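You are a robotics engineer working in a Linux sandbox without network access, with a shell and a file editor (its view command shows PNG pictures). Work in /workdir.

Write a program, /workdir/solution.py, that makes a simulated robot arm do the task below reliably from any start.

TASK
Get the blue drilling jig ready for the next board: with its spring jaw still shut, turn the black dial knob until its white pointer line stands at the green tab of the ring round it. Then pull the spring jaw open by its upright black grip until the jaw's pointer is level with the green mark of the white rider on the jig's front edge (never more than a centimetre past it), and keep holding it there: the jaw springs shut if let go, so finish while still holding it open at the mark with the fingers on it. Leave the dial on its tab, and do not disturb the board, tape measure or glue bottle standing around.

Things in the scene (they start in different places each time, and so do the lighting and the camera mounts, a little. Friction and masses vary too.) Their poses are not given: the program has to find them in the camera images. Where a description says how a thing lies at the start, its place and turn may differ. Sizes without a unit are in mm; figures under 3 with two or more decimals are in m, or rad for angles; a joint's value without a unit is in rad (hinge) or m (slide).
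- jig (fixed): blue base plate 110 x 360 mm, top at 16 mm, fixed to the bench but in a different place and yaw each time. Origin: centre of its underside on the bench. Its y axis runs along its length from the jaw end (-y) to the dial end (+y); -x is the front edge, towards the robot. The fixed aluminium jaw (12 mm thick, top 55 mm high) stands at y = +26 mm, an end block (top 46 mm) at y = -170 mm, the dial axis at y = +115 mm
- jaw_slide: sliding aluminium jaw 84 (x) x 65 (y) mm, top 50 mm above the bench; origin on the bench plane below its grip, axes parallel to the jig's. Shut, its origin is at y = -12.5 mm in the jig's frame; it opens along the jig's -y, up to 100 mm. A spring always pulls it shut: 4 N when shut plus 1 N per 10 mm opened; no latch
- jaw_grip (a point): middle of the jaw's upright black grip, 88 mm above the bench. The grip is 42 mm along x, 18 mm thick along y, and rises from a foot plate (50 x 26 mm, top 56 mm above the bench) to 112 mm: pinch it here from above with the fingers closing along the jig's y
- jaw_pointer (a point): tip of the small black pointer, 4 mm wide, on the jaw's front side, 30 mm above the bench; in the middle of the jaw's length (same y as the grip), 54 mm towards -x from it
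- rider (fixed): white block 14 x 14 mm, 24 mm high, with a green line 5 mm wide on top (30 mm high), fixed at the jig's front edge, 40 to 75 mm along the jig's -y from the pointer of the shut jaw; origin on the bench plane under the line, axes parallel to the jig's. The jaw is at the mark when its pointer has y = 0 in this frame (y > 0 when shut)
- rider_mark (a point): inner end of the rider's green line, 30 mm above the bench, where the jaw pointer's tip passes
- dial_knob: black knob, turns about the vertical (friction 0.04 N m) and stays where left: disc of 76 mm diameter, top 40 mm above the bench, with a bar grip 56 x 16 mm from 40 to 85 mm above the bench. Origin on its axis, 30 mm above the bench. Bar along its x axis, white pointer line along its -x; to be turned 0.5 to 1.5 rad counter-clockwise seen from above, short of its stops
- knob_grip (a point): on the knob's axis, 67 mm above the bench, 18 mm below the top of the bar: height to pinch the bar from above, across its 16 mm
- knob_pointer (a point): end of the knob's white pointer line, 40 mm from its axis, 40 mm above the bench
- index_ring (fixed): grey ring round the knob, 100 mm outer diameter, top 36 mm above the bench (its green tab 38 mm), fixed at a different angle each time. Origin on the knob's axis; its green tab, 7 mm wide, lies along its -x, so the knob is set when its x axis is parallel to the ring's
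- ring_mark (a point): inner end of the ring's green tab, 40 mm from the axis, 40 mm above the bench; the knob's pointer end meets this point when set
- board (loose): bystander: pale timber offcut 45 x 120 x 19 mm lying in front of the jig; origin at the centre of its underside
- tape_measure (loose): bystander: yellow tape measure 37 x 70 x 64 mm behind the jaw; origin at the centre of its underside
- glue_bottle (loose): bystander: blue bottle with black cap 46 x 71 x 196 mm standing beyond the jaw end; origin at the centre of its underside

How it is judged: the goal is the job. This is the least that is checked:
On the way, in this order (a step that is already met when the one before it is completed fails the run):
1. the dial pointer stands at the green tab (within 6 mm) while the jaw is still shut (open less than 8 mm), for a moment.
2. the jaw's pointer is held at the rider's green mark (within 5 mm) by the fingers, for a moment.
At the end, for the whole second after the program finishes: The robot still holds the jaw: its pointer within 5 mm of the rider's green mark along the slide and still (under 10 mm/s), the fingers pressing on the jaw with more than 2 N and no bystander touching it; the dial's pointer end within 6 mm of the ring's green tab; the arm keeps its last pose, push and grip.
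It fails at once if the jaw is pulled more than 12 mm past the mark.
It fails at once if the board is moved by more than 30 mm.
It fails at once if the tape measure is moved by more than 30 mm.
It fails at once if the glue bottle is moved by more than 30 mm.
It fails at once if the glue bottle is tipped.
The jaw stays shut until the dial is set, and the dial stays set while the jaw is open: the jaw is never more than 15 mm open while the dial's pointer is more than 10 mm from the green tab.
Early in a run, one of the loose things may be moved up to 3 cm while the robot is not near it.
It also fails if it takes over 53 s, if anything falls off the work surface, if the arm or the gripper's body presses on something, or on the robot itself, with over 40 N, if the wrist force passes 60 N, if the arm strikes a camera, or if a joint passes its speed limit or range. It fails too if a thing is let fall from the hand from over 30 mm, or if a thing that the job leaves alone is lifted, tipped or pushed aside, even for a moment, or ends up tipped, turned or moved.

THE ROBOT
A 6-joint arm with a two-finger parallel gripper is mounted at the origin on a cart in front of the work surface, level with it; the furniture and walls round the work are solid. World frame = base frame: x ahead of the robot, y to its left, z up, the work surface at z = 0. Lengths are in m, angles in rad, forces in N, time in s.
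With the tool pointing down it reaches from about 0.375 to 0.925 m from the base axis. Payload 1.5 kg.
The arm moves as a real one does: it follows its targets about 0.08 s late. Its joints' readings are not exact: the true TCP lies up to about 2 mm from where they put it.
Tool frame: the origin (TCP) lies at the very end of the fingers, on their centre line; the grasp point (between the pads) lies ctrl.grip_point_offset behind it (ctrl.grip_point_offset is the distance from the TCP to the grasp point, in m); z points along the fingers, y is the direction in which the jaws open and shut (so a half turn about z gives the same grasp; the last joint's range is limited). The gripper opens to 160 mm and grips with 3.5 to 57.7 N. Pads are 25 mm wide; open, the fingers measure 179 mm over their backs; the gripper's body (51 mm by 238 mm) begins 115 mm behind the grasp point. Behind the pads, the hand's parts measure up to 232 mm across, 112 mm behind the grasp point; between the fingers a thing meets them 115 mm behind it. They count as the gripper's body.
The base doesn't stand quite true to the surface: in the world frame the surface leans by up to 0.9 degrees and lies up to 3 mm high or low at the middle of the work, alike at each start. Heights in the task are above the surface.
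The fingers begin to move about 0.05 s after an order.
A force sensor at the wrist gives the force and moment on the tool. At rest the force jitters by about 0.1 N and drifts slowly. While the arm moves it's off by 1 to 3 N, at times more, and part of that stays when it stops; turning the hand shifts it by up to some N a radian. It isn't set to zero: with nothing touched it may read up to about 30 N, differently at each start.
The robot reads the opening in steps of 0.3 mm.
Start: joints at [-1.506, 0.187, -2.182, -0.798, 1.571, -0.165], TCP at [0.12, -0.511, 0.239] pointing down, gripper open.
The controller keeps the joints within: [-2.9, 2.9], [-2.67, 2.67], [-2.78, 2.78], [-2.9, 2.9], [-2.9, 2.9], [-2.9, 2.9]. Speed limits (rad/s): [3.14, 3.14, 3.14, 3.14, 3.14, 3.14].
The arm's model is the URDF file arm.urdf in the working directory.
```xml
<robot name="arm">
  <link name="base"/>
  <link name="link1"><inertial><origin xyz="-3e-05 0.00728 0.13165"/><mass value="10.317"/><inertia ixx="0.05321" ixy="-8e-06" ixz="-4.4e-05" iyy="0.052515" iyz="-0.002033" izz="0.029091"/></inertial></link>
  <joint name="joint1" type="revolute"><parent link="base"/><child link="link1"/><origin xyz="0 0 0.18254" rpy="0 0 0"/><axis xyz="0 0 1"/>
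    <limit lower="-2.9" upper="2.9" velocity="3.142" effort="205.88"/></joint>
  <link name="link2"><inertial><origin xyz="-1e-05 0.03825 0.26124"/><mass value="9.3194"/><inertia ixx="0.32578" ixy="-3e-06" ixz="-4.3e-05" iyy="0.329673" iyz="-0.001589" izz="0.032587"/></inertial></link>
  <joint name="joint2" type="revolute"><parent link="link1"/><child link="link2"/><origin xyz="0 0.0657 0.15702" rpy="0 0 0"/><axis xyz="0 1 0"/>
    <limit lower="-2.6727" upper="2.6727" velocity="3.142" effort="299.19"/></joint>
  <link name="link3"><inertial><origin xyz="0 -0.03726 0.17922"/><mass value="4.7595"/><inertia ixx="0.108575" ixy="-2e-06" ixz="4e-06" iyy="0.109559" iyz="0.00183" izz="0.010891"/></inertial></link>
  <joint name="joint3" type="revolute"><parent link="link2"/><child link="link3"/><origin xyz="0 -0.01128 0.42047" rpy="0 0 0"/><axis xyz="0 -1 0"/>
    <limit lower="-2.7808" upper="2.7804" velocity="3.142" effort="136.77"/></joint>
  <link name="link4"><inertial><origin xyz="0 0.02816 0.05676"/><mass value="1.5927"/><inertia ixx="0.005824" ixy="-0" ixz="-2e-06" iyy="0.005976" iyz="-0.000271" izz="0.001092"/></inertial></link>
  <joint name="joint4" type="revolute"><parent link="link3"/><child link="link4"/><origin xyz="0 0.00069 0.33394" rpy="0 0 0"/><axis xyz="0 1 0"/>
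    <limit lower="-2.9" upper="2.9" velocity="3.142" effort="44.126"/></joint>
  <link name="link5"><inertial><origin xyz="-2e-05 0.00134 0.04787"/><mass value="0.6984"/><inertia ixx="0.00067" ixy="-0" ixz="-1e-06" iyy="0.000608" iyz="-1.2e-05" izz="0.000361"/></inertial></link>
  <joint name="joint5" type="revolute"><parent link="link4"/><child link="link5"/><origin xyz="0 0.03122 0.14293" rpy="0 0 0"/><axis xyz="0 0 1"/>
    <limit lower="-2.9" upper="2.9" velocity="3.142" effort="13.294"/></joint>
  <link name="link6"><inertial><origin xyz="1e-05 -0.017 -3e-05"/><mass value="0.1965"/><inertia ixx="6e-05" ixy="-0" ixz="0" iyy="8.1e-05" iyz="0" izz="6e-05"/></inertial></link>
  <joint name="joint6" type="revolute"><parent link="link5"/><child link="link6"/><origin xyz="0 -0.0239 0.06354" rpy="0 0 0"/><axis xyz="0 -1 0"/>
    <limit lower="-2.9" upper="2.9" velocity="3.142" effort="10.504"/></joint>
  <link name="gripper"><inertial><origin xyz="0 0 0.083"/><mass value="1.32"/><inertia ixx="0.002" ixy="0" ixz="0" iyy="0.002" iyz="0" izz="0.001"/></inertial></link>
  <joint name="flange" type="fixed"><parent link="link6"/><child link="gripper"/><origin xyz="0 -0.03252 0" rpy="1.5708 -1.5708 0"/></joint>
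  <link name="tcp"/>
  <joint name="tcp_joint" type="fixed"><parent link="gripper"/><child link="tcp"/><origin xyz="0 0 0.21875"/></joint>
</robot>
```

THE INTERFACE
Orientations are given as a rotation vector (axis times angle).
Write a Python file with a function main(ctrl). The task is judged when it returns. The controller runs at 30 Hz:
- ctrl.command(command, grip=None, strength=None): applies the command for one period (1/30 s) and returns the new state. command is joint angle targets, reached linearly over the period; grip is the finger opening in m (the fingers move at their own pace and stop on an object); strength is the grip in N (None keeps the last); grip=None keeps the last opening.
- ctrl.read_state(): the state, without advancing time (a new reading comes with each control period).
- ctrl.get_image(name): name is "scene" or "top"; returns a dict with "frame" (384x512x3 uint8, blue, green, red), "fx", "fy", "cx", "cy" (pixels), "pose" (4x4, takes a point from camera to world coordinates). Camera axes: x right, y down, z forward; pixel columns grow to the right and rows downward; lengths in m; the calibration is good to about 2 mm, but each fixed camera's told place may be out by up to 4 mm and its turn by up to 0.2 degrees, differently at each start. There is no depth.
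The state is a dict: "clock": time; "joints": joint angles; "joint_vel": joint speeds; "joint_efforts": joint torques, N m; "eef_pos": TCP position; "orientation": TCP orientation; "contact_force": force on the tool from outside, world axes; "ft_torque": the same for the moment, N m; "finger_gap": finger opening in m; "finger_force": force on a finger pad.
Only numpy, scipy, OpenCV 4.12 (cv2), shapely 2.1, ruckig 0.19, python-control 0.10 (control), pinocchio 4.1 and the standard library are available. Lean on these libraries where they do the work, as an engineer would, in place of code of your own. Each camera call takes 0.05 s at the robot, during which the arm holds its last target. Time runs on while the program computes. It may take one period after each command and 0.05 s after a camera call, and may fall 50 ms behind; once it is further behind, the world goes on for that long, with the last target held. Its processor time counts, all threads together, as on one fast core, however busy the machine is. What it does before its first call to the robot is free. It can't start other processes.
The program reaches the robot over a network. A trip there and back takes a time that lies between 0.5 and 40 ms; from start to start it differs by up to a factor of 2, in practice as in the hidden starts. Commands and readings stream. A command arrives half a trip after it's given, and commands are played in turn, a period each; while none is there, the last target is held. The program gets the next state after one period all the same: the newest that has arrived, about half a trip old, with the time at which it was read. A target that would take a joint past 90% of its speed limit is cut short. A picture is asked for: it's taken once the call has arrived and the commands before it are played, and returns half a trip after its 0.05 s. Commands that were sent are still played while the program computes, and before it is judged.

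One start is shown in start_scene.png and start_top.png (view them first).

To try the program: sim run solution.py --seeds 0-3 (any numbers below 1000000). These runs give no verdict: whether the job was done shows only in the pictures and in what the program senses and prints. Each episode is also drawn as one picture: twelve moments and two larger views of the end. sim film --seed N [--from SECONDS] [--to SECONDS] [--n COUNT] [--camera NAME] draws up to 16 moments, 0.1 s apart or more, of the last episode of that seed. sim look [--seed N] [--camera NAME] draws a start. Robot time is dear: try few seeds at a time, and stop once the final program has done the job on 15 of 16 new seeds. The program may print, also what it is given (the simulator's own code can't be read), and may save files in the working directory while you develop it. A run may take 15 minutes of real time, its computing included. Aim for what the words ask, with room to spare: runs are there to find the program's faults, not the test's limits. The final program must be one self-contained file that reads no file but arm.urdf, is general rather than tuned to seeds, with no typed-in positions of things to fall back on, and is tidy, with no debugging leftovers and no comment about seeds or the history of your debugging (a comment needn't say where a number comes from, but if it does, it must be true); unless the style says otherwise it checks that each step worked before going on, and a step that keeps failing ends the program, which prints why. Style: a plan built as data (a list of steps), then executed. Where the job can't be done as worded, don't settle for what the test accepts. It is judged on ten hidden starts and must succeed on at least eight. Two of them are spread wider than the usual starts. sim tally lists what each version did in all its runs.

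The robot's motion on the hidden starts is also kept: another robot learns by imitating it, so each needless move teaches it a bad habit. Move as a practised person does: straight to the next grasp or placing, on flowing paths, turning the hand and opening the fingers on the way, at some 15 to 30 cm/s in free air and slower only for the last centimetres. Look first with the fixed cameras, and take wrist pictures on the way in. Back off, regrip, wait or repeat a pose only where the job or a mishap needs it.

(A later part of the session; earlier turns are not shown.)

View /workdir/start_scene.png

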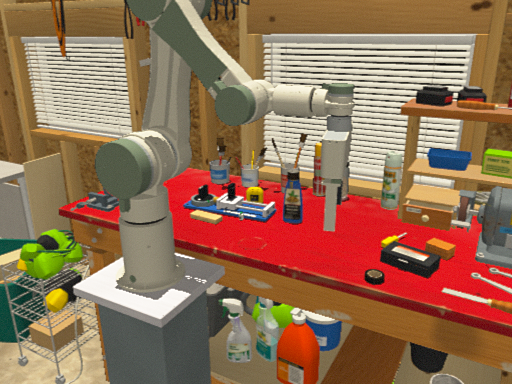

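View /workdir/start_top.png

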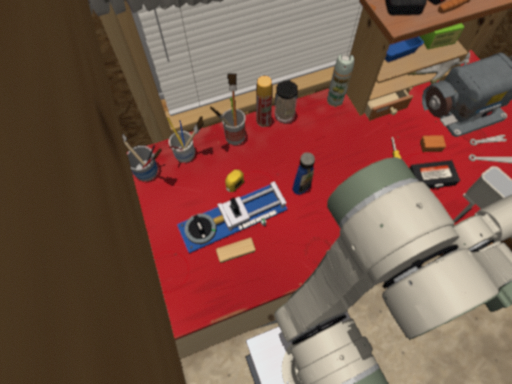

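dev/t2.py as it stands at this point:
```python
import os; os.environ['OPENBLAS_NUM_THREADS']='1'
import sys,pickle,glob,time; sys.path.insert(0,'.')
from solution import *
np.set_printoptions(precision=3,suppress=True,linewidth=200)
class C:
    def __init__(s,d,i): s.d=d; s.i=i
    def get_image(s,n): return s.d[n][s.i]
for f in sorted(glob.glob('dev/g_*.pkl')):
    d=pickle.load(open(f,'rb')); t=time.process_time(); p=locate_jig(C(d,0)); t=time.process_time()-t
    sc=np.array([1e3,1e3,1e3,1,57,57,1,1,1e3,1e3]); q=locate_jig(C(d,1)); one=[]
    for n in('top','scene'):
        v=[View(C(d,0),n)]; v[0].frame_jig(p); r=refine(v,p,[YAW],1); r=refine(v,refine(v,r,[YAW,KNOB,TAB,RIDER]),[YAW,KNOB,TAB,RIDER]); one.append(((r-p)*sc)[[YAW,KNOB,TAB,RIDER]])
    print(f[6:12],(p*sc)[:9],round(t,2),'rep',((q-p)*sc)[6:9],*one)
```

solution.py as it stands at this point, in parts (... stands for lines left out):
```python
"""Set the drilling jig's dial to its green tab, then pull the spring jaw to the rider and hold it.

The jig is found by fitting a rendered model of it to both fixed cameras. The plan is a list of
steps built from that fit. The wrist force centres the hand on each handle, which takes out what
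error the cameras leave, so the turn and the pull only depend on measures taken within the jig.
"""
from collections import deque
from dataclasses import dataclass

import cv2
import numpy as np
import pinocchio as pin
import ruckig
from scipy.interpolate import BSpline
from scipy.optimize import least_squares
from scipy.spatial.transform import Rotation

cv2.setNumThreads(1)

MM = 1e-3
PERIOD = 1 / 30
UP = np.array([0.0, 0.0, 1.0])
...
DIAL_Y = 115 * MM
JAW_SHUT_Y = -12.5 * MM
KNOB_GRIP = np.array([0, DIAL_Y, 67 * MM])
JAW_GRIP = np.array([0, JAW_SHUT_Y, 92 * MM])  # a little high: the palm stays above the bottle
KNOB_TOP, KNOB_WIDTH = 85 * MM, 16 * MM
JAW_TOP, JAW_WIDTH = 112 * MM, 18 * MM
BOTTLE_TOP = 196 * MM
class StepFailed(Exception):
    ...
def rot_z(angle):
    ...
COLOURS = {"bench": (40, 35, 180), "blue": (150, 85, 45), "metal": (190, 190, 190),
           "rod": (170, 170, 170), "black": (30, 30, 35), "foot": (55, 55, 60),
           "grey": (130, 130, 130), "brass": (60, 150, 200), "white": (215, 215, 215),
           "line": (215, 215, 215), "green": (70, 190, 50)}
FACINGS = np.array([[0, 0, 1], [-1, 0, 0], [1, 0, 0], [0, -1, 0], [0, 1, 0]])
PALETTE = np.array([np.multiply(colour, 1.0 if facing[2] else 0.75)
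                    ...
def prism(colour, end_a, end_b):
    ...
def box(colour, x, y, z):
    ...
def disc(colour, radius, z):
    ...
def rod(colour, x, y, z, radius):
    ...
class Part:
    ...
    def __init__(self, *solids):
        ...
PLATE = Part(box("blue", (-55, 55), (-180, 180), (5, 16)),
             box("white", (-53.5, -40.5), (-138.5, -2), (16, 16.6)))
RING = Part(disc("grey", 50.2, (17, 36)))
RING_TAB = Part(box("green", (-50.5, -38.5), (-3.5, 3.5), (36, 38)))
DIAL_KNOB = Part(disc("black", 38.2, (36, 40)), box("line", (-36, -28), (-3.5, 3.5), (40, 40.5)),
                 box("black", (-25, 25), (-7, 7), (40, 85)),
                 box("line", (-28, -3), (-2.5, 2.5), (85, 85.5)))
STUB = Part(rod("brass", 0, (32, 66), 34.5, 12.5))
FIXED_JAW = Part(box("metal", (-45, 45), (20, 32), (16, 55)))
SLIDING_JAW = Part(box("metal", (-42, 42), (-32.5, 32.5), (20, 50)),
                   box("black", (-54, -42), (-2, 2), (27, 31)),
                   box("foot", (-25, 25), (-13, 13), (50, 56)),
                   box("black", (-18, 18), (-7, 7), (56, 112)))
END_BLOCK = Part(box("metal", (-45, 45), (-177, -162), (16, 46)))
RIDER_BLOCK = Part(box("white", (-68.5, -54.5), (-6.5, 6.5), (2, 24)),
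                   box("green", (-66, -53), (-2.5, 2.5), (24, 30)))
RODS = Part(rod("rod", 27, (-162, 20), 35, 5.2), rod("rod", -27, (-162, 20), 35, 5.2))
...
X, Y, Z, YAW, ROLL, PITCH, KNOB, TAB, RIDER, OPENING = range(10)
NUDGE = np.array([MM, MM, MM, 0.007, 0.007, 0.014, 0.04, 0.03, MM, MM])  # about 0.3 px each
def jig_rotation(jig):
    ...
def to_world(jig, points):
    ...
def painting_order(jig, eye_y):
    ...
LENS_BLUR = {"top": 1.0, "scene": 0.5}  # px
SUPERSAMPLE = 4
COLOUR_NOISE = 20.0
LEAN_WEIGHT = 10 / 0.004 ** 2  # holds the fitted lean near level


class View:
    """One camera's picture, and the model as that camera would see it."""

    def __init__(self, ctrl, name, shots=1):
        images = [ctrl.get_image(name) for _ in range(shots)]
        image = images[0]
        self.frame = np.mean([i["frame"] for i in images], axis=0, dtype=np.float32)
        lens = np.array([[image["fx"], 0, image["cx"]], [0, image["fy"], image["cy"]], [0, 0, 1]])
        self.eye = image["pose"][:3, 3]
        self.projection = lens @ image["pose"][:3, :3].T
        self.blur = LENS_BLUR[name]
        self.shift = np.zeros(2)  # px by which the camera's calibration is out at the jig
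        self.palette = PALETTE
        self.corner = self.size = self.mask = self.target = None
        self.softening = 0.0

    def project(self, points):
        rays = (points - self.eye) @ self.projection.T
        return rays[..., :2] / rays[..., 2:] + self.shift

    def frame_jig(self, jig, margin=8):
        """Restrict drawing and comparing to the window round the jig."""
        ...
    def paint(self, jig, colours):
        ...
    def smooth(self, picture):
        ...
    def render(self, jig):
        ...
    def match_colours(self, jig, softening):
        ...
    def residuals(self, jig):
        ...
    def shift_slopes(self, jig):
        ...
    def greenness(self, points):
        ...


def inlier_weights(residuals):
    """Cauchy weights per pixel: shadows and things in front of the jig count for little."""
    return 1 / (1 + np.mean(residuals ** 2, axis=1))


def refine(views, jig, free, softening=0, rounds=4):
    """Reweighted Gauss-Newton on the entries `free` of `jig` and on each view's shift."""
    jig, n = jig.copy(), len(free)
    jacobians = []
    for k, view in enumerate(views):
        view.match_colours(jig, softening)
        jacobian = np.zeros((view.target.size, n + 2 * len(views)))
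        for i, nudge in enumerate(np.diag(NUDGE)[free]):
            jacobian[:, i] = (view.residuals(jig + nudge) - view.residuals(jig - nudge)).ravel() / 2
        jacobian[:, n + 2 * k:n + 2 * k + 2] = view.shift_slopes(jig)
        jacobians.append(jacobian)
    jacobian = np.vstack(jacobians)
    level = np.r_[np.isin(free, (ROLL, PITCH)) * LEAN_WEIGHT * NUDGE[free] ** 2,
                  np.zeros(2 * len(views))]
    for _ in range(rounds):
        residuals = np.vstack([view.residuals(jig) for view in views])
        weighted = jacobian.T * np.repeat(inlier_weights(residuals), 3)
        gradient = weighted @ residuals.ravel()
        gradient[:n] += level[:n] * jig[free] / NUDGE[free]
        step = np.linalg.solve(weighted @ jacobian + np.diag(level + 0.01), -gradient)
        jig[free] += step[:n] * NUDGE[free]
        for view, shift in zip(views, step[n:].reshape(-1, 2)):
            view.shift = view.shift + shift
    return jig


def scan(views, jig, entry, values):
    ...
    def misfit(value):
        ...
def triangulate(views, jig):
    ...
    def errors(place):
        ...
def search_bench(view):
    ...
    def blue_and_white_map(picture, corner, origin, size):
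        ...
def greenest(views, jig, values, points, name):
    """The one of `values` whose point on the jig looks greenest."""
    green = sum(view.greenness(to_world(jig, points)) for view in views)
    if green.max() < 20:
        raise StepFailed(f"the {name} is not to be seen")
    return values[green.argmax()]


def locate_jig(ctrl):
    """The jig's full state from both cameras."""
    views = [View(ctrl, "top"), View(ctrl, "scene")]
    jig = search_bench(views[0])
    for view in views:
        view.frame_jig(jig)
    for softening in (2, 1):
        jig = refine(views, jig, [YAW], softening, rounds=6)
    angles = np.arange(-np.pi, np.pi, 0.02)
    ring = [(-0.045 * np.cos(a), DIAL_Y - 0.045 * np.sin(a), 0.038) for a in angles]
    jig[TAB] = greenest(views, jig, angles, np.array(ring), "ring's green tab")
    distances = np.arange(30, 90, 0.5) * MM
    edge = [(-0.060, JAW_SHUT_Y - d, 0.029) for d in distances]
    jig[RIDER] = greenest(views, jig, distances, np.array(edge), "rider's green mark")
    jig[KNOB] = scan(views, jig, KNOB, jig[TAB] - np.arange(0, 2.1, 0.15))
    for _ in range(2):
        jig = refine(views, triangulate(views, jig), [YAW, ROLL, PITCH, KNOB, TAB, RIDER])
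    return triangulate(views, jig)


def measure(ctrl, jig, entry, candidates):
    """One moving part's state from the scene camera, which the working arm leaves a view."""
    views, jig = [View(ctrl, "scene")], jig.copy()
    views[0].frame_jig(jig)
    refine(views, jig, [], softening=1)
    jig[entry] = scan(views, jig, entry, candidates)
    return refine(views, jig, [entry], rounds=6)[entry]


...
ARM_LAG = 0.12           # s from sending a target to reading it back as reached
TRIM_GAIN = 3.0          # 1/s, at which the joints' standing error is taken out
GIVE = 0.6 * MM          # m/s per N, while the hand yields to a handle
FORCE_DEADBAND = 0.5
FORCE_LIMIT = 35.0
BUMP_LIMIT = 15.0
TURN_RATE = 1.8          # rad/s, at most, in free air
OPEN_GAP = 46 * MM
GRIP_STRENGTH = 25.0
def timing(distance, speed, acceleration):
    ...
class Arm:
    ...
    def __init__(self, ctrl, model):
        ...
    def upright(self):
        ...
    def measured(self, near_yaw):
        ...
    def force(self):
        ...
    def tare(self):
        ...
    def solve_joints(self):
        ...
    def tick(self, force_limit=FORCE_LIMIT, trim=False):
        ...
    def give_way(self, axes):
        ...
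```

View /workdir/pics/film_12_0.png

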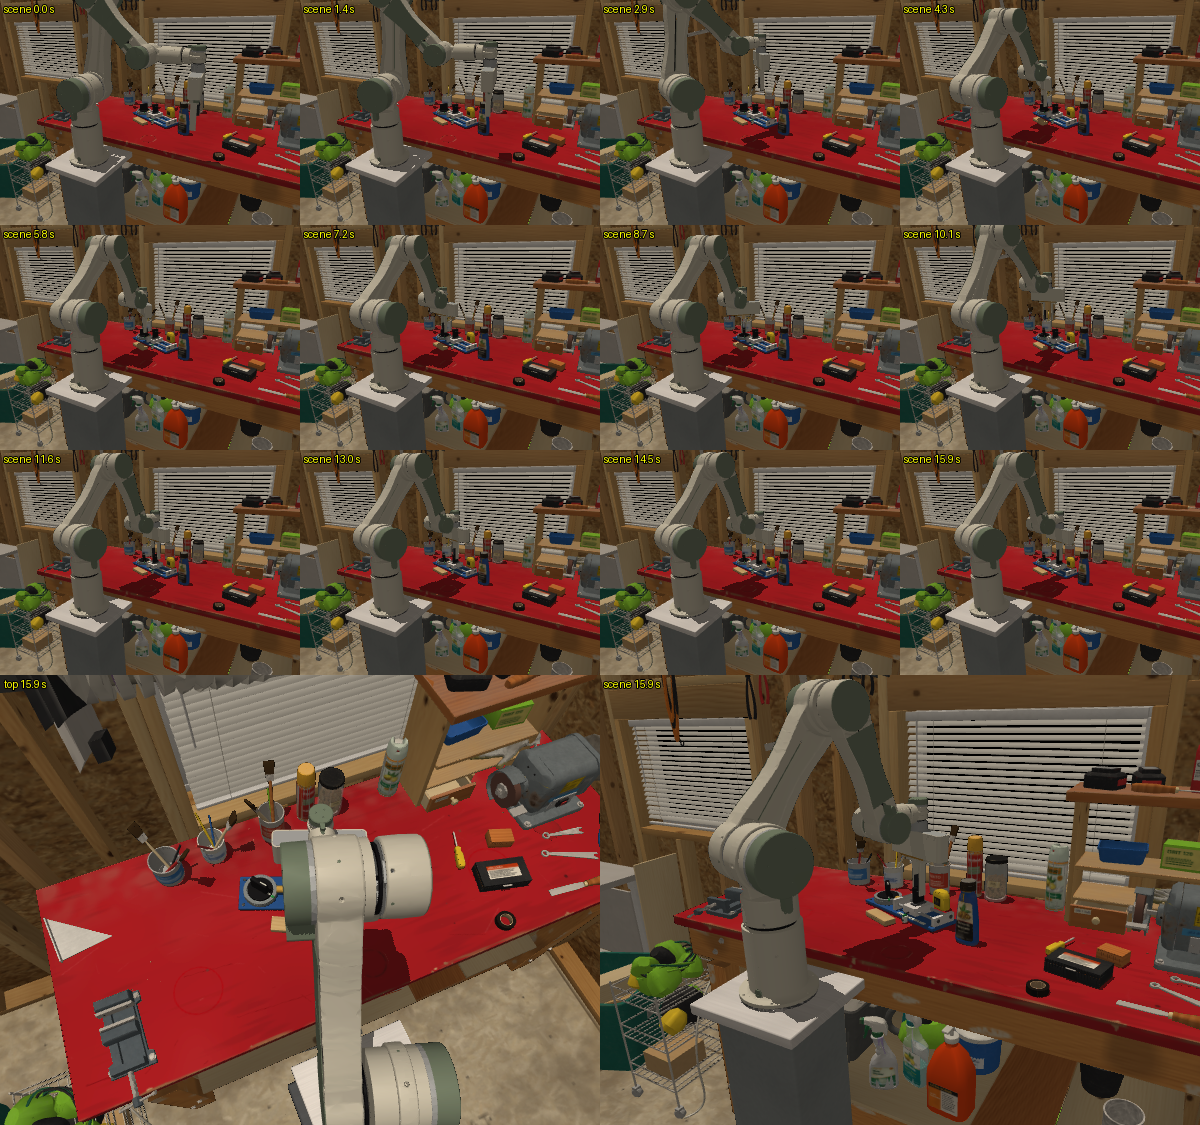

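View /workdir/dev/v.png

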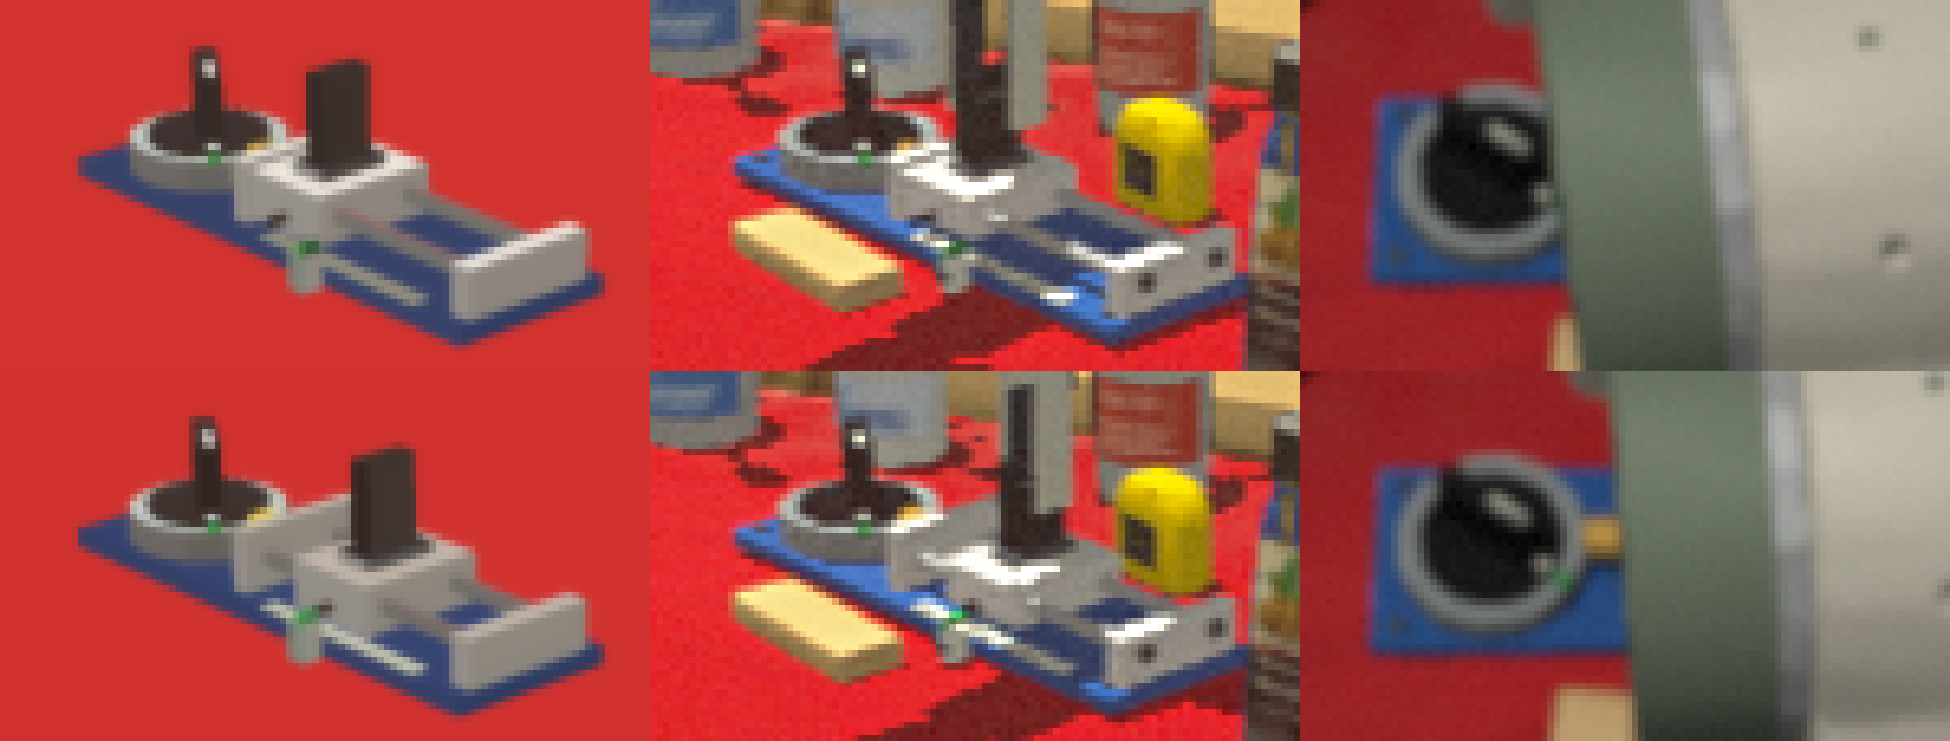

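```bash
cd /workdir; python - <<'E'
s=open('solution.py').read()
def rep(a,b):
    global s
    assert s.count(a)==1,a
    s=s.replace(a,b)
rep('''steps built from that fit. The wrist force centres the hand on each handle, which takes out what
error the cameras leave, so the turn and the pull only depend on measures taken within the jig.
''','''steps built from that fit. The pinch squares the knob's bar to the fingers and the pull starts from
where the shut jaw is felt, so neither depends on the cameras' error in the jig's place.
''')
rep('''    def __init__(self, ctrl, name, shots=1):
        images = [ctrl.get_image(name) for _ in range(shots)]
        image = images[0]
        self.frame = np.mean([i["frame"] for i in images], axis=0, dtype=np.float32)
''','''    def __init__(self, ctrl, name):
        self.ctrl, self.name = ctrl, name
        image = ctrl.get_image(name)
        self.frame = image["frame"].astype(np.float32)
''')
rep('''    def project(self, points):''','''    def look_again(self):
        self.frame = self.ctrl.get_image(self.name)["frame"].astype(np.float32)

    def project(self, points):''')
rep('''def refine(views, jig, free, softening=0, rounds=4):
    """Reweighted Gauss-Newton on the entries `free` of `jig` and on each view's shift."""''','''def refine(views, jig, free, softening=0, rounds=4, shifts=True):
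    """Reweighted Gauss-Newton on the entries `free` of `jig` and, if asked, each view's shift."""''')
rep('''        jacobian[:, n + 2 * k:n + 2 * k + 2] = view.shift_slopes(jig)
''','''        if shifts:
            jacobian[:, n + 2 * k:n + 2 * k + 2] = view.shift_slopes(jig)
''')
rep('''def locate_jig(ctrl):
    """The jig's full state from both cameras."""
    views = [View(ctrl, "top"), View(ctrl, "scene")]
    jig = search_bench(views[0])
''','''def locate_jig(top, scene):
    """The jig's full state from both cameras."""
    views = [top, scene]
    jig = search_bench(top)
''')
s=s[:s.index('def measure(')]+'''def measure(views, jig, entry, candidates):
    """One moving part's state from new pictures; `jig` is the state that is expected."""
    jig = jig.copy()
    for view in views:
        view.look_again()
    for view in views:
        view.match_colours(jig, softening=0)
    jig[entry] = scan(views, jig, entry, candidates)
    return refine(views, jig, [entry], shifts=False)[entry]


# ------------------------------------------------------------------ the arm

LAG_PERIODS = 3       # from sending a target to reading it back as reached
FOLLOW_GAIN = 4.0     # 1/s, for yielding to a handle and for making up the arm's give
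FORCE_LIMIT = 35.0
BUMP_LIMIT = 15.0
JOINT_LIMITS = np.array([2.9, 2.67, 2.78, 2.9, 2.9, 2.9]) - 0.02
OPEN_GAP = 46 * MM
GRIP_STRENGTH = 25.0


def timing(distance, speed, acceleration):
    """Jerk-limited progress from 0 to `distance`, one value per period."""
    request = ruckig.InputParameter(1)
    request.target_position = [distance]
    request.max_velocity, request.max_acceleration = [speed], [acceleration]
    request.max_jerk = [6 * acceleration]
    motion = ruckig.Trajectory(1)
    ruckig.Ruckig(1).calculate(request, motion)
    times = np.arange(PERIOD, motion.duration + PERIOD, PERIOD)
    return [motion.at_time(min(t, motion.duration))[0][0] for t in times]


def periods(seconds):
    return range(round(seconds / PERIOD))


def at_height(point, z):
    return np.array([point[X], point[Y], z])


class Arm:
    """The hand, pointing down, steered by its grasp point `place` and the `yaw` of its x axis."""

    def __init__(self, ctrl, model):
        self.ctrl, self.model, self.data = ctrl, model, model.createData()
        self.tcp = model.getFrameId("tcp")
        self.state = ctrl.read_state()
        self.joints = np.array(self.state["joints"])
        self.forces = deque([self.state["contact_force"]], maxlen=3)
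        self.force_zero = self.forces[0]
        self.gap = None
        self.yaw = 0.0
        self.place, self.yaw = self.measured_place, self.measured_yaw
        self.lean = self.measured_rotation @ self.upright.T  # fades out as the hand sets off

    @property
    def upright(self):
        return rot_z(self.yaw) @ np.diag([1.0, -1.0, -1.0])

    @property
    def closing_axis(self):
        return rot_z(self.yaw)[:, 1]

    @property
    def measured_rotation(self):
        return pin.exp3(np.array(self.state["orientation"]))

    @property
    def measured_place(self):
        return self.state["eef_pos"] - self.ctrl.grip_point_offset * self.measured_rotation[:, 2]

    @property
    def measured_yaw(self):
        x_axis = rot_z(-self.yaw) @ self.measured_rotation[:, 0]
        return self.yaw + np.arctan2(x_axis[Y], x_axis[X])

    @property
    def force(self):
        return np.median(self.forces, axis=0) - self.force_zero

    def tare(self):
        self.force_zero = np.median(self.forces, axis=0)

    def holds(self, width):
        """Whether the fingers press squarely on something of this width."""
        return (self.state["finger_force"] > GRIP_STRENGTH / 2
                and abs(self.state["finger_gap"] - width) < 1.5 * MM)

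    def solve_joints(self):
        rotation = self.lean @ self.upright
        goal = pin.SE3(rotation, self.place + self.ctrl.grip_point_offset * rotation[:, 2])
        joints = self.joints
        for _ in range(10):
            pin.framesForwardKinematics(self.model, self.data, joints)
            error = pin.log6(self.data.oMf[self.tcp].actInv(goal)).vector
            if np.linalg.norm(error) < 1e-6 and np.all(np.abs(joints) < JOINT_LIMITS):
                return joints
            jacobian = pin.computeFrameJacobian(self.model, self.data, joints, self.tcp)
            joints = joints + np.linalg.solve(jacobian, error)
        raise StepFailed("the hand's target is out of reach")

    def tick(self, force_limit=FORCE_LIMIT):
        """Send the present target for one period, and stop at too great a force."""
        self.lean = pin.exp3(0.93 * pin.log3(self.lean))
        self.joints = self.solve_joints()
        self.state = self.ctrl.command(self.joints, self.gap, GRIP_STRENGTH)
        self.forces.append(self.state["contact_force"])
        if np.linalg.norm(self.force) > force_limit:
            raise StepFailed(f"the hand met a force of over {force_limit:.0f} N")

    def give_way(self):
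        """Let the target follow the hand to where a held handle draws it sideways."""
        drawn = at_height(self.measured_place - self.place, 0)
        self.place = self.place + FOLLOW_GAIN * PERIOD * drawn

    def glide(self, points, yaw, speed, turn_between=(0.0, 1.0), force_limit=BUMP_LIMIT):
        """Follow the spline with these control points, turning over a share of its length."""
        control = np.array([self.place, *points])
        degree = min(3, len(points))
        knots = np.r_[[0] * degree, np.linspace(0, 1, len(control) - degree + 1), [1] * degree]
        path = BSpline(knots, control, degree)
        samples = np.linspace(0, 1, 500)
        arc = np.r_[0, np.cumsum(np.linalg.norm(np.diff(path(samples), axis=0), axis=1))]
        start_yaw = self.yaw
        for distance in timing(arc[-1], speed, 0.6):
            share = np.interp(distance / arc[-1], turn_between, (0, 1))
            self.place = path(np.interp(distance, arc, samples))
            self.yaw = start_yaw + (yaw - start_yaw) * share ** 2 * (3 - 2 * share)
            self.tick(force_limit)

    def rise(self, height):
        self.glide([self.place + height * UP], self.yaw, 0.2, force_limit=np.inf)


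# ------------------------------------------------------------------ the steps

DIAL_RADIUS = 40 * MM
DIAL_TOLERANCE = 6 * MM
JAW_TOLERANCE = 3 * MM


@dataclass
class Job:
    """What the steps share."""
    arm: Arm
    top: View
    scene: View
    jig: np.ndarray                      # the jig's state as last known
    correction: np.ndarray               # where the hand felt the jig, less where it was seen
    jaw_shut_place: np.ndarray = None    # the hand's place while it held the jaw shut

    @property
    def opening_axis(self):
        return -jig_rotation(self.jig)[:, 1]

    def look_at_dial(self):
        """How far along the ring the pointer is from the tab."""
        angles = self.jig[TAB] + np.arange(-1.8, 0.7, 0.15)
        self.jig[KNOB] = measure([self.top, self.scene], self.jig, KNOB, angles)
        return DIAL_RADIUS * (self.jig[KNOB] - self.jig[TAB])

    def slide_jaw(self, opening):
        """Move the held jaw by the joints' readings, making up what the arm gives to the spring."""
        arm, axis = self.arm, self.opening_axis

        def felt_opening():
            return (arm.measured_place - self.jaw_shut_place) @ axis

        start_place, start, extra = arm.place, felt_opening(), 0.0
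        stroke = timing(opening - start, 0.10, 0.3)
        sent = deque([0.0] * LAG_PERIODS, maxlen=LAG_PERIODS)
        for progress in stroke + [opening - start for _ in periods(1.5)]:
            behind = start + sent[0] - felt_opening()
            extra += FOLLOW_GAIN * PERIOD * behind
            arm.place = start_place + (progress + extra) * axis
            arm.tick()
            sent.append(progress)
            self.jig[OPENING] = max(felt_opening(), 0.0)
            if not arm.holds(JAW_WIDTH):
                raise StepFailed("the jaw's grip slipped from the fingers")
            if np.isclose(sent[0], opening - start) and abs(felt_opening() - opening) < 0.5 * MM:
                return
        raise StepFailed("the jaw did not follow the hand")


@dataclass
class Reach:
    """Bring the open fingers down round a handle on one flowing path."""
    name: str
    goal: np.ndarray
    yaw: float
    rise: list      # heights of the path's control points over where the hand is,
    via: list       # its control points on the way,
    descend: list   # and their heights over the goal
    speed: float
    turn_between: tuple

    def run(self, job):
        arm, goal = job.arm, self.goal + job.correction
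        arm.gap = OPEN_GAP
        arm.tare()
        points = ([at_height(arm.place, z) for z in self.rise] + self.via
                  + [at_height(goal, z) for z in self.descend] + [goal])
        arm.glide(points, self.yaw, self.speed, self.turn_between)
        if np.linalg.norm(arm.measured_place - goal) > 10 * MM:
            raise StepFailed("the hand did not arrive")


@dataclass
class Pinch:
    """Close on a handle, and note how far off the fingers' middle it stood."""
    name: str
    width: float

    def run(self, job):
        arm, aimed, held = job.arm, job.arm.place, 0
        arm.gap = 0.0
        for _ in periods(1.5):
            arm.tick()
            if arm.state["finger_gap"] > OPEN_GAP - 5 * MM:
                arm.tare()
            if arm.state["finger_force"] > 1.0:
                arm.give_way()
            held = held + 1 if arm.holds(self.width) else 0
            if held == 3:
                offset = (arm.measured_place - aimed) @ arm.closing_axis
                job.correction = job.correction + offset * arm.closing_axis
                return
        raise StepFailed(f"the fingers stopped at {arm.state['finger_gap'] / MM:.1f} mm")


@dataclass
class Turn:
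    """Turn the held knob until the hand, and so the bar, has this yaw."""
    name: str
    yaw: float

    def run(self, job):
        arm, start = job.arm, job.arm.yaw
        sweep = timing(self.yaw - start, 1.2, 3.0)
        for angle in sweep + [self.yaw - start for _ in periods(1.0)]:
            arm.yaw = start + angle
            arm.give_way()
            arm.tick()
            if not arm.holds(KNOB_WIDTH):
                raise StepFailed("the knob's bar twisted in the fingers")
            if abs(arm.measured_yaw - self.yaw) < 0.005:
                job.jig[KNOB] = job.jig[TAB]
                return
        raise StepFailed("the knob did not turn all the way")


@dataclass
class Release:
    """Open the fingers until they are clear of the handle."""
    name: str

    def run(self, job):
        arm = job.arm
        arm.gap = OPEN_GAP
        for _ in periods(1.0):
            arm.tick(force_limit=np.inf)
            if arm.state["finger_gap"] > JAW_WIDTH + 8 * MM:
                return
        raise StepFailed("the fingers did not open")


@dataclass
class CheckDial:
    """See that the pointer has stayed at the tab before the jaw is touched."""
    name: str

    def run(self, job):
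        error = job.look_at_dial()
        print(f"dial: pointer seen {error / MM:+.1f} mm from the tab")
        if abs(error) > DIAL_TOLERANCE:
            raise StepFailed("the pointer is off the tab")


@dataclass
class Pull:
    """Draw the held jaw open, measured from where its own stop carries the spring."""
    name: str
    opening: float

    def run(self, job):
        arm, axis = job.arm, job.opening_axis
        for _ in periods(1.5):
            if -arm.force @ axis < 2.0:
                break
            arm.place = arm.place - 10 * MM * PERIOD * axis
            arm.tick()
        else:
            raise StepFailed("the jaw would not settle on its stop")
        job.jaw_shut_place = arm.measured_place
        job.slide_jaw(self.opening)


@dataclass
class CheckJaw:
    """See that the jaw is held at the mark, and close half of any clear miss at a time."""
    name: str
    opening: float

    def run(self, job):
        for _ in range(3):
            openings = self.opening + np.arange(-16, 17, 4) * MM
            error = measure([job.scene], job.jig, OPENING, openings) - self.opening
            print(f"jaw: pointer seen {error / MM:+.1f} mm from the mark")
            if abs(error) < JAW_TOLERANCE:
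                return
            job.slide_jaw(job.jig[OPENING] - np.clip(error / 2, -4 * MM, 4 * MM))
        raise StepFailed("the jaw's pointer is off the mark")


# ------------------------------------------------------------------ the plan

ATTEMPTS = 3
SEATING = 1.5 * MM  # the jaw's grip is aimed at this much towards shut, so the pinch can't open it


def build_plan(jig, hand, dial_is_set):
    """The steps from the hand's present place to the jaw held at the mark."""
    knob = to_world(jig, KNOB_GRIP)
    grip = to_world(jig, JAW_GRIP + (0, SEATING, 0))
    bar_yaw = jig[YAW] - np.pi * round((jig[KNOB] + jig[TAB]) / (2 * np.pi))
    over_knob, over_grip, over_handles = jig[Z] + np.array([KNOB_TOP, JAW_TOP, JAW_TOP]) + (0.03, 0.02, 0.05)

    via = []
    if np.linalg.norm((hand - knob)[:2]) > 0.25:
        # From afar: swing round the base, above the glue bottle, and sink only over the jig.
        cruise = jig[Z] + BOTTLE_TOP + 0.07
        middle = at_height(hand + knob, 0)
        middle *= min(np.linalg.norm(hand[:2]), np.linalg.norm(knob[:2])) / np.linalg.norm(middle)
        via = [at_height(middle, cruise), at_height(0.75 * knob + 0.25 * middle, cruise)]

    set_dial = [
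        Reach("reach the knob", knob, bar_yaw + jig[KNOB], rise=[], via=via,
              descend=[over_handles, over_knob], speed=0.28 if via else 0.15, turn_between=(0, 0.7)),
        Pinch("pinch the knob", KNOB_WIDTH),
        Turn("turn the knob to the tab", bar_yaw + jig[TAB]),
        Release("let go of the knob"),
    ]
    open_jaw = [
        Reach("reach the jaw's grip", grip, jig[YAW],
              rise=[] if dial_is_set else [over_knob, over_handles], via=[],
              descend=[over_handles, over_grip], speed=0.18, turn_between=(0.15, 0.9)),
        CheckDial("check the dial"),
        Pinch("pinch the jaw's grip", JAW_WIDTH),
        Pull("pull the jaw to the mark", jig[RIDER]),
        CheckJaw("check the jaw", jig[RIDER]),
    ]
    return open_jaw if dial_is_set else set_dial + open_jaw


def survey(arm):
    """Find the jig. If the hand hides some of it, lift the hand and look once more."""
    for last_try in (False, True):
        top, scene = View(arm.ctrl, "top"), View(arm.ctrl, "scene")
        try:
            return Job(arm, top, scene, locate_jig(top, scene), correction=np.zeros(3))
        except StepFailed as failure:
            if last_try:
                raise
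            print(f"looking again: {failure}")
            arm.rise(0.12)


def back_off(job):
    """After a failed step: ease the jaw shut if it is held, let go and lift clear of the handles."""
    arm = job.arm
    if job.jig[OPENING] > 2 * MM and arm.holds(JAW_WIDTH):
        job.slide_jaw(1 * MM)
    job.jig[OPENING] = 0.0
    arm.place, arm.yaw = arm.measured_place, arm.measured_yaw
    Release("let go").run(job)
    arm.rise(max(job.jig[Z] + JAW_TOP + 0.06 - arm.place[Z], 0.02))


def execute(plan, job):
    """Run the steps in turn; returns why one failed, or None."""
    for step in plan:
        try:
            step.run(job)
        except StepFailed as failure:
            return f"could not {step.name}: {failure}"
    return None


def main(ctrl):
    model = pin.buildModelFromUrdf("arm.urdf")
    try:
        job = survey(Arm(ctrl, model))
        for attempt in range(ATTEMPTS):
            dial_is_set = attempt > 0 and abs(job.look_at_dial()) < DIAL_TOLERANCE / 2
            failure = execute(build_plan(job.jig, job.arm.place, dial_is_set), job)
            if failure is None:
                print(f"done: holding the jaw {job.jig[OPENING] / MM:.1f} mm open")
                return
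            print(failure)
            back_off(job)
        print(f"stopped: a step failed in each of {ATTEMPTS} attempts")
    except StepFailed as failure:
        print(f"stopped: {failure}")
'''
open('solution.py','w').write(s)
E
cat > dev/wrap.py <<'E'
import sys,pickle; sys.path.insert(0,'/workdir')
import solution as S, numpy as np
class W:
    def __init__(s,c): s.c=c; s.grip_point_offset=c.grip_point_offset; s.log=[]; s.ims=[]; s.tag=''; s.job=None
    def read_state(s): return s.c.read_state()
    def get_image(s,n): i=s.c.get_image(n); s.ims.append((n,i)); return i
    def command(s,q,g=None,f=None):
        st=s.c.command(q,g,f); a=s.job and s.job.arm
        s.log.append((s.tag,np.array(q),dict(st),a and (a.place.copy(),a.yaw,a.force_zero))); return st
def main(ctrl):
    w=W(ctrl); ex=S.execute
    def execute(plan,job):
        w.job=job; w.jig0=job.jig.copy(); print(np.round(job.jig,4))
        for st in plan:
            w.tag=st.name; t=ctrl.read_state()['clock']; r=ex([st],job)
            print('   %-26s %.2f-%.2f F'%(st.name,t,ctrl.read_state()['clock']),np.round(job.arm.force,1),'corr',np.round(job.correction*1e3,1))
            if r: return r
    S.execute=execute
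    try: S.main(w)
    finally:
        for _ in range(12): w.tag='after'; w.command(w.job.arm.joints)
        for n in('top','scene'): w.get_image(n)
        pickle.dump((w.log,w.ims,w.jig0,w.job.jaw_shut_place),open('dev/r_%06d.pkl'%int(abs(w.ims[0][1]['pose'][1,3])*1e6),'wb'))
E
cat > dev/geo.py <<'E'
# offline clearance check of the planned paths with an ideal, lagging arm
import sys; sys.path.insert(0,'.')
from solution import *
from shapely import Polygon, Point
from shapely.affinity import rotate,translate
from shapely.geometry import box as B
model=pin.buildModelFromUrdf('arm.urdf'); data=model.createData()
class C:
    grip_point_offset=.0115
    def __init__(s): s.q=np.array([-1.506,.187,-2.1897,-.7919,1.571,-.165]); s.L=[]
    def read_state(s):
        pin.framesForwardKinematics(model,data,s.q); M=data.oMf[model.getFrameId('tcp')]
        return dict(joints=s.q,eef_pos=M.translation.copy(),orientation=pin.log3(M.rotation),contact_force=np.zeros(3))
    def command(s,q,*a):
        s.v=max(getattr(s,'v',0),np.abs(q-s.q).max()*30); s.m=np.maximum(getattr(s,'m',0),abs(q)); s.q=q; r=s.read_state(); s.L.append((r['eef_pos'],s.a.yaw)); return r
def R(x,y,c,a): return translate(rotate(B(-x,-y,x,y),a,origin=(0,0),use_radians=True),c[0],c[1])
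rng=np.random.default_rng(0); out=[]
for i in range(200):
    jig=np.zeros(10); jig[[X,Y,YAW,KNOB]]=rng.uniform([.47,-.27,-.65,-.55],[.7,.3,.65,.25]); jig[TAB]=jig[KNOB]+rng.uniform(.5,1.5); jig[RIDER]=.075
    c=C(); a=Arm(c,model); c.a=a; job=Job(a,None,None,jig,np.zeros(3)); pl=build_plan(jig,a.place,False)
    pl[0].run(job); L1=c.L; c.L=[]; a.yaw=pl[2].yaw; 
    for y in np.linspace(pl[0].yaw,pl[2].yaw,40): a.yaw=y; a.tick()
    c.L=[]; pl[4].run(job); L2=c.L
    K=to_world(jig,KNOB_GRIP); G=to_world(jig,JAW_GRIP)
    bot=min(p[2] for p,y in L1 if (jig_rotation(jig).T@(p-jig[:3]))[1]<-.13)-.196
    def cl(L,ka):
        m=1
        for p,y in L:
            n=rot_z(y)[:,1]
            for sg in(1,-1):
                f=R(.0125,.005,p+sg*.028*n,y)
                for o,top in((R(.028,.008,K,ka),.085),(R(.021,.009,G,jig[YAW]),.112)): m=min(m,np.hypot(f.distance(o),max(0,p[2]-top)))
        return m
    out.append([bot*1e3,cl(L1,jig[YAW]+jig[KNOB])*1e3,cl(L2,jig[YAW]+jig[TAB])*1e3,c.v,min(np.hypot(*p[:2]) for p,y in L1),len(L1)/30,len(L2)/30,c.m[2],c.m[5]])
print('bottle, clear1, clear2, qd, rmin, t1,t2,q3,q6');print(np.round(np.min(out,0),2),np.round(np.max(out,0),2),sep='\n')
E
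python dev/geo.py
```

```text
Traceback (most recent call last):
  File "/workdir/dev/geo.py", line 25, in <module>
    bot=min(p[2] for p,y in L1 if (jig_rotation(jig).T@(p-jig[:3]))[1]<-.13)-.196
        ~~~^^^^^^^^^^^^^^^^^^^^^^^^^^^^^^^^^^^^^^^^^^^^^^^^^^^^^^^^^^^^^^^^^
ValueError: min() iterable argument is empty
```

```bash
cd /workdir; sed -i 's/bot=min(p\[2\] for p,y in L1 if (jig_rotation(jig).T@(p-jig\[:3\]))\[1\]<-.13)/bot=min([p[2] for p,y in L1 if (jig_rotation(jig).T@(p-jig[:3]))[1]<-.13],default=1)/' dev/geo.py; python dev/geo.py
cat > dev/occ.py <<'E'
# robustness of the fit to synthetic occlusion of either end in the top view
import os; os.environ['OPENBLAS_NUM_THREADS']='1'
import sys,pickle,glob,time,copy; sys.path.insert(0,'.')
from solution import *
np.set_printoptions(precision=2,suppress=True,linewidth=200)
class C:
    def __init__(s,d): s.d=d
    def get_image(s,n): return s.d[n]
sc=np.array([1e3,1e3,1e3,57,57,57,57,57,1e3,1e3])
def loc(d): c=C(d); return locate_jig(View(c,'top'),View(c,'scene'))
cases={'beam60':('top',.06,.6,(25,45,65)),'beam110':('top',.11,.6,(25,45,65)),'beam20':('top',.02,.6,(25,45,65)),'elbow-110':('top',-.6,-.11,(95,115,95)),'elbow-40':('top',-.6,-.04,(95,115,95)),'hand':('scene',-.12,-.04,(150,160,160)),'base':('scene',.06,.5,(150,160,160))}
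res={k:[] for k in cases}
for f in sorted(glob.glob('dev/g_*.pkl')):
    d={n:v[0] for n,v in pickle.load(open(f,'rb')).items()}; p=loc(d)
    for k,(n,a,b,col) in cases.items():
        e=copy.deepcopy(d); v=View(C(d),n)
        if n=='top': P=v.project(to_world(p,np.array([[-.2,a,.03],[.2,a,.03],[.2,b,.03],[-.2,b,.03]]))); cv2.fillConvexPoly(e[n]['frame'],P.astype('i4'),col)
        else: u=np.sort(v.project(to_world(p,np.array([[-.05,a,.03],[-.05,b,.03]])))[:,0].astype(int)); e[n]['frame'][:,u[0]:u[1]]=col
        try: res[k].append(((loc(e)-p)*sc)[[0,1,2,3,6,7,8]])
        except StepFailed as x: print(k,f,x)
for k,r in res.items(): print(k,len(r),np.abs(r).max(0),np.median(np.abs(r),0))
E
python dev/occ.py
```

```text
bottle, clear1, clear2, qd, rmin, t1,t2,q3,q6
[37.74 14.76 11.71  0.59  0.4   2.93  1.87  2.25  0.33]
[8.040e+02 1.500e+01 1.179e+01 2.260e+00 4.900e-01 4.930e+00 1.870e+00
 2.640e+00 2.550e+00]
hand dev/g_176570.pkl the rider's green mark is not to be seen
beam60 11 [1.15 0.24 0.04 0.18 3.82 0.65 0.58] [0.17 0.1  0.02 0.12 0.92 0.28 0.11]
beam110 11 [0.8  0.46 0.06 0.14 5.37 0.76 0.77] [0.13 0.27 0.04 0.06 1.66 0.2  0.17]
beam20 11 [1.25 0.57 0.1  0.28 9.15 0.84 0.88] [0.34 0.09 0.03 0.18 1.01 0.15 0.28]
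elbow-110 11 [0.73 0.34 0.11 0.21 1.03 0.29 0.56] [0.07 0.12 0.02 0.03 0.17 0.18 0.16]
elbow-40 11 [1.11 0.76 0.14 0.47 2.29 0.48 1.17] [0.26 0.16 0.02 0.22 0.6  0.21 0.61]
hand 10 [0.1  0.11 0.06 0.07 0.62 1.36 1.44] [0.04 0.07 0.04 0.03 0.11 0.59 0.6 ]
base 11 [0.21 0.36 0.16 0.13 1.52 2.21 0.44] [0.13 0.19 0.07 0.05 0.35 0.65 0.2 ]
```

```bash
cd /workdir; python - <<'E'
s=open('solution.py').read()
s=s.replace('''    """The one of `values` whose point on the jig looks greenest."""
    green = sum(view.greenness(to_world(jig, points)) for view in views)
''','''    """The one of `values` whose point on the jig is the greenest narrow spot along the row."""
    green = sum(white_tophat(view.greenness(to_world(jig, points)), size=31) for view in views)
''').replace("from scipy.optimize","from scipy.ndimage import white_tophat\nfrom scipy.optimize")
open('solution.py','w').write(s)
E
python dev/occ.py; sim run dev/wrap.py --seeds 1,3,8,13
```

```text
hand dev/g_176570.pkl the rider's green mark is not to be seen
beam60 11 [1.15 0.24 0.04 0.18 3.82 0.65 0.58] [0.17 0.1  0.02 0.12 0.92 0.28 0.11]
beam110 11 [0.8  0.46 0.06 0.14 5.37 0.76 0.77] [0.13 0.27 0.04 0.06 1.66 0.2  0.17]
beam20 11 [1.25 0.57 0.1  0.28 9.15 0.84 0.88] [0.34 0.09 0.03 0.18 1.01 0.15 0.28]
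elbow-110 11 [0.73 0.34 0.11 0.21 1.03 0.29 0.56] [0.07 0.12 0.02 0.03 0.17 0.18 0.16]
elbow-40 11 [1.11 0.76 0.14 0.47 2.29 0.48 1.17] [0.26 0.16 0.02 0.22 0.6  0.21 0.61]
hand 10 [0.1  0.11 0.06 0.07 0.62 1.36 1.44] [0.04 0.07 0.04 0.03 0.11 0.59 0.6 ]
base 11 [0.21 0.36 0.16 0.13 1.52 2.21 0.44] [0.13 0.19 0.07 0.05 0.35 0.65 0.2 ]
seed 1: ran (12.33 s, 0.28 s of it while the program computed)
  peaks (forces smoothed over 0.04 s; joint_speed as a share of its limit): {'wrist_N': 32.99, 'joint_speed': 0.38}
  printed:
    [ 5.475e-01  9.680e-02 -6.000e-04  3.580e-01  1.400e-03 -4.800e-03
     -4.660e-02  8.779e-01  7.380e-02  0.000e+00]
       reach the knob             0.42-4.48 F [ 0.2  2.1 -0.8] corr [0. 0. 0.]
       pinch the knob             4.48-4.82 F [ 2.2 -3.  -1. ] corr [ 0.5 -1.7  0. ]
       turn the knob to the tab   4.82-6.18 F [-2.3 -0.7  1.7] corr [ 0.5 -1.7  0. ]
       let go of the knob         6.18-6.35 F [-1.6  0.8 -0.8] corr [ 0.5 -1.7  0. ]
       reach the jaw's grip       6.35-8.22 F [ 1.5 -0.7 -0.2] corr [ 0.5 -1.7  0. ]
    dial: pointer seen -0.4 mm from the tab
       check the dial             8.22-8.37 F [ 1.5 -0.7 -0.2] corr [ 0.5 -1.7  0. ]
       pinch the jaw's grip       8.37-8.70 F [ 0.6 -1.6  0.6] corr [ 1.1 -3.1  0. ]
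       pull the jaw to the mark   8.70-10.40 F [-18.3   4.9  27. ] corr [ 1.1 -3.1  0. ]
    jaw: pointer seen -0.6 mm from the mark
       check the jaw              10.40-10.47 F [-18.3   4.9  27. ] corr [ 1.1 -3.1  0. ]
    done: holding the jaw 74.3 mm open
seed 3: ran (11.63 s, 0.28 s of it while the program computed)
  peaks (forces smoothed over 0.04 s; joint_speed as a share of its limit): {'wrist_N': 27.33, 'joint_speed': 0.38}
  printed:
    [ 5.805e-01 -1.436e-01 -3.000e-04  6.510e-02 -2.300e-03 -4.500e-03
     -7.490e-02  7.589e-01  7.090e-02  0.000e+00]
       reach the knob             0.41-3.88 F [-0.6  0.1 -0.9] corr [0. 0. 0.]
       pinch the knob             3.88-4.21 F [-0.4  3.2  1.1] corr [0.  2.3 0. ]
       turn the knob to the tab   4.21-5.51 F [ 0.4  4.  -1.2] corr [0.  2.3 0. ]
       let go of the knob         5.51-5.67 F [-0.1 -1.6 -0.4] corr [0.  2.3 0. ]
       reach the jaw's grip       5.67-7.54 F [ 0.3  1.3 -0.9] corr [0.  2.3 0. ]
    dial: pointer seen -1.0 mm from the tab
       check the dial             7.54-7.68 F [ 0.3  1.3 -0.9] corr [0.  2.3 0. ]
       pinch the jaw's grip       7.68-8.02 F [-1.7 -2.1  3.8] corr [0.1 0.9 0. ]
       pull the jaw to the mark   8.02-9.72 F [-13.    9.8  22.1] corr [0.1 0.9 0. ]
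    jaw: pointer seen -0.8 mm from the mark
       check the jaw              9.72-9.78 F [-13.    9.8  22.1] corr [0.1 0.9 0. ]
    done: holding the jaw 71.4 mm open
seed 8: ran (12.08 s, 0.26 s of it while the program computed)
  peaks (forces smoothed over 0.04 s; joint_speed as a share of its limit): {'wrist_N': 25.34, 'joint_speed': 0.38}
  printed:
    [ 5.585e-01  2.990e-02  6.000e-04  2.286e-01 -4.000e-03 -2.700e-03
     -1.957e-01  8.426e-01  5.780e-02  0.000e+00]
       reach the knob             0.40-4.30 F [ 2.1  0.4 -1.1] corr [0. 0. 0.]
       pinch the knob             4.30-4.63 F [ 0.6  3.5 -1.1] corr [-0.1  2.2  0. ]
       turn the knob to the tab   4.63-6.10 F [-1.2  5.8  0.2] corr [-0.1  2.2  0. ]
       let go of the knob         6.10-6.27 F [ 0.3  1.4 -0.2] corr [-0.1  2.2  0. ]
       reach the jaw's grip       6.27-8.13 F [-0.6 -1.2 -0.4] corr [-0.1  2.2  0. ]
    dial: pointer seen -0.1 mm from the tab
       check the dial             8.13-8.28 F [-0.6 -1.2 -0.4] corr [-0.1  2.2  0. ]
       pinch the jaw's grip       8.28-8.62 F [-0.3 -2.8  2.2] corr [0.2 0.8 0. ]
       pull the jaw to the mark   8.62-10.15 F [-12.9   6.7  20. ] corr [0.2 0.8 0. ]
    jaw: pointer seen -0.7 mm from the mark
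       check the jaw              10.15-10.22 F [-12.9   6.7  20. ] corr [0.2 0.8 0. ]
    done: holding the jaw 58.3 mm open
seed 13: ran (12.17 s, 0.26 s of it while the program computed)
  peaks (forces smoothed over 0.04 s; joint_speed as a share of its limit): {'wrist_N': 10.75, 'joint_speed': 0.36}
  printed:
    [ 0.5995  0.1875 -0.     -0.1918  0.0013 -0.008   0.0695  0.7147  0.0397
      0.    ]
       reach the knob             0.39-4.89 F [ 0.6 -0.6 -0.6] corr [0. 0. 0.]
       pinch the knob             4.89-5.22 F [ 1.6  1.6 -2.3] corr [0.1 1.1 0. ]
       turn the knob to the tab   5.22-6.36 F [-0.4  4.3 -2.7] corr [0.1 1.1 0. ]
       let go of the knob         6.36-6.53 F [ 1.3 -0.6 -0.6] corr [0.1 1.1 0. ]
       reach the jaw's grip       6.53-8.39 F [-1.1  0.7 -0.6] corr [0.1 1.1 0. ]
    dial: pointer seen +1.0 mm from the tab
       check the dial             8.39-8.54 F [-1.1  0.7 -0.6] corr [0.1 1.1 0. ]
       pinch the jaw's grip       8.54-8.88 F [-5.1 -3.8  7.3] corr [-0.1 -0.4  0. ]
       pull the jaw to the mark   8.88-10.24 F [ 6.2  6.5 -5.7] corr [-0.1 -0.4  0. ]
    jaw: pointer seen -0.5 mm from the mark
       check the jaw              10.24-10.32 F [ 6.2  6.5 -5.7] corr [-0.1 -0.4  0. ]
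    done: holding the jaw 40.1 mm open
seed 1 drawn, picture: /workdir/pics/film_16_1.png
seed 3 drawn, picture: /workdir/pics/film_16_3.png
seed 8 drawn, picture: /workdir/pics/film_16_8.png
seed 13 drawn, picture: /workdir/pics/film_16_13.png
4 run
```

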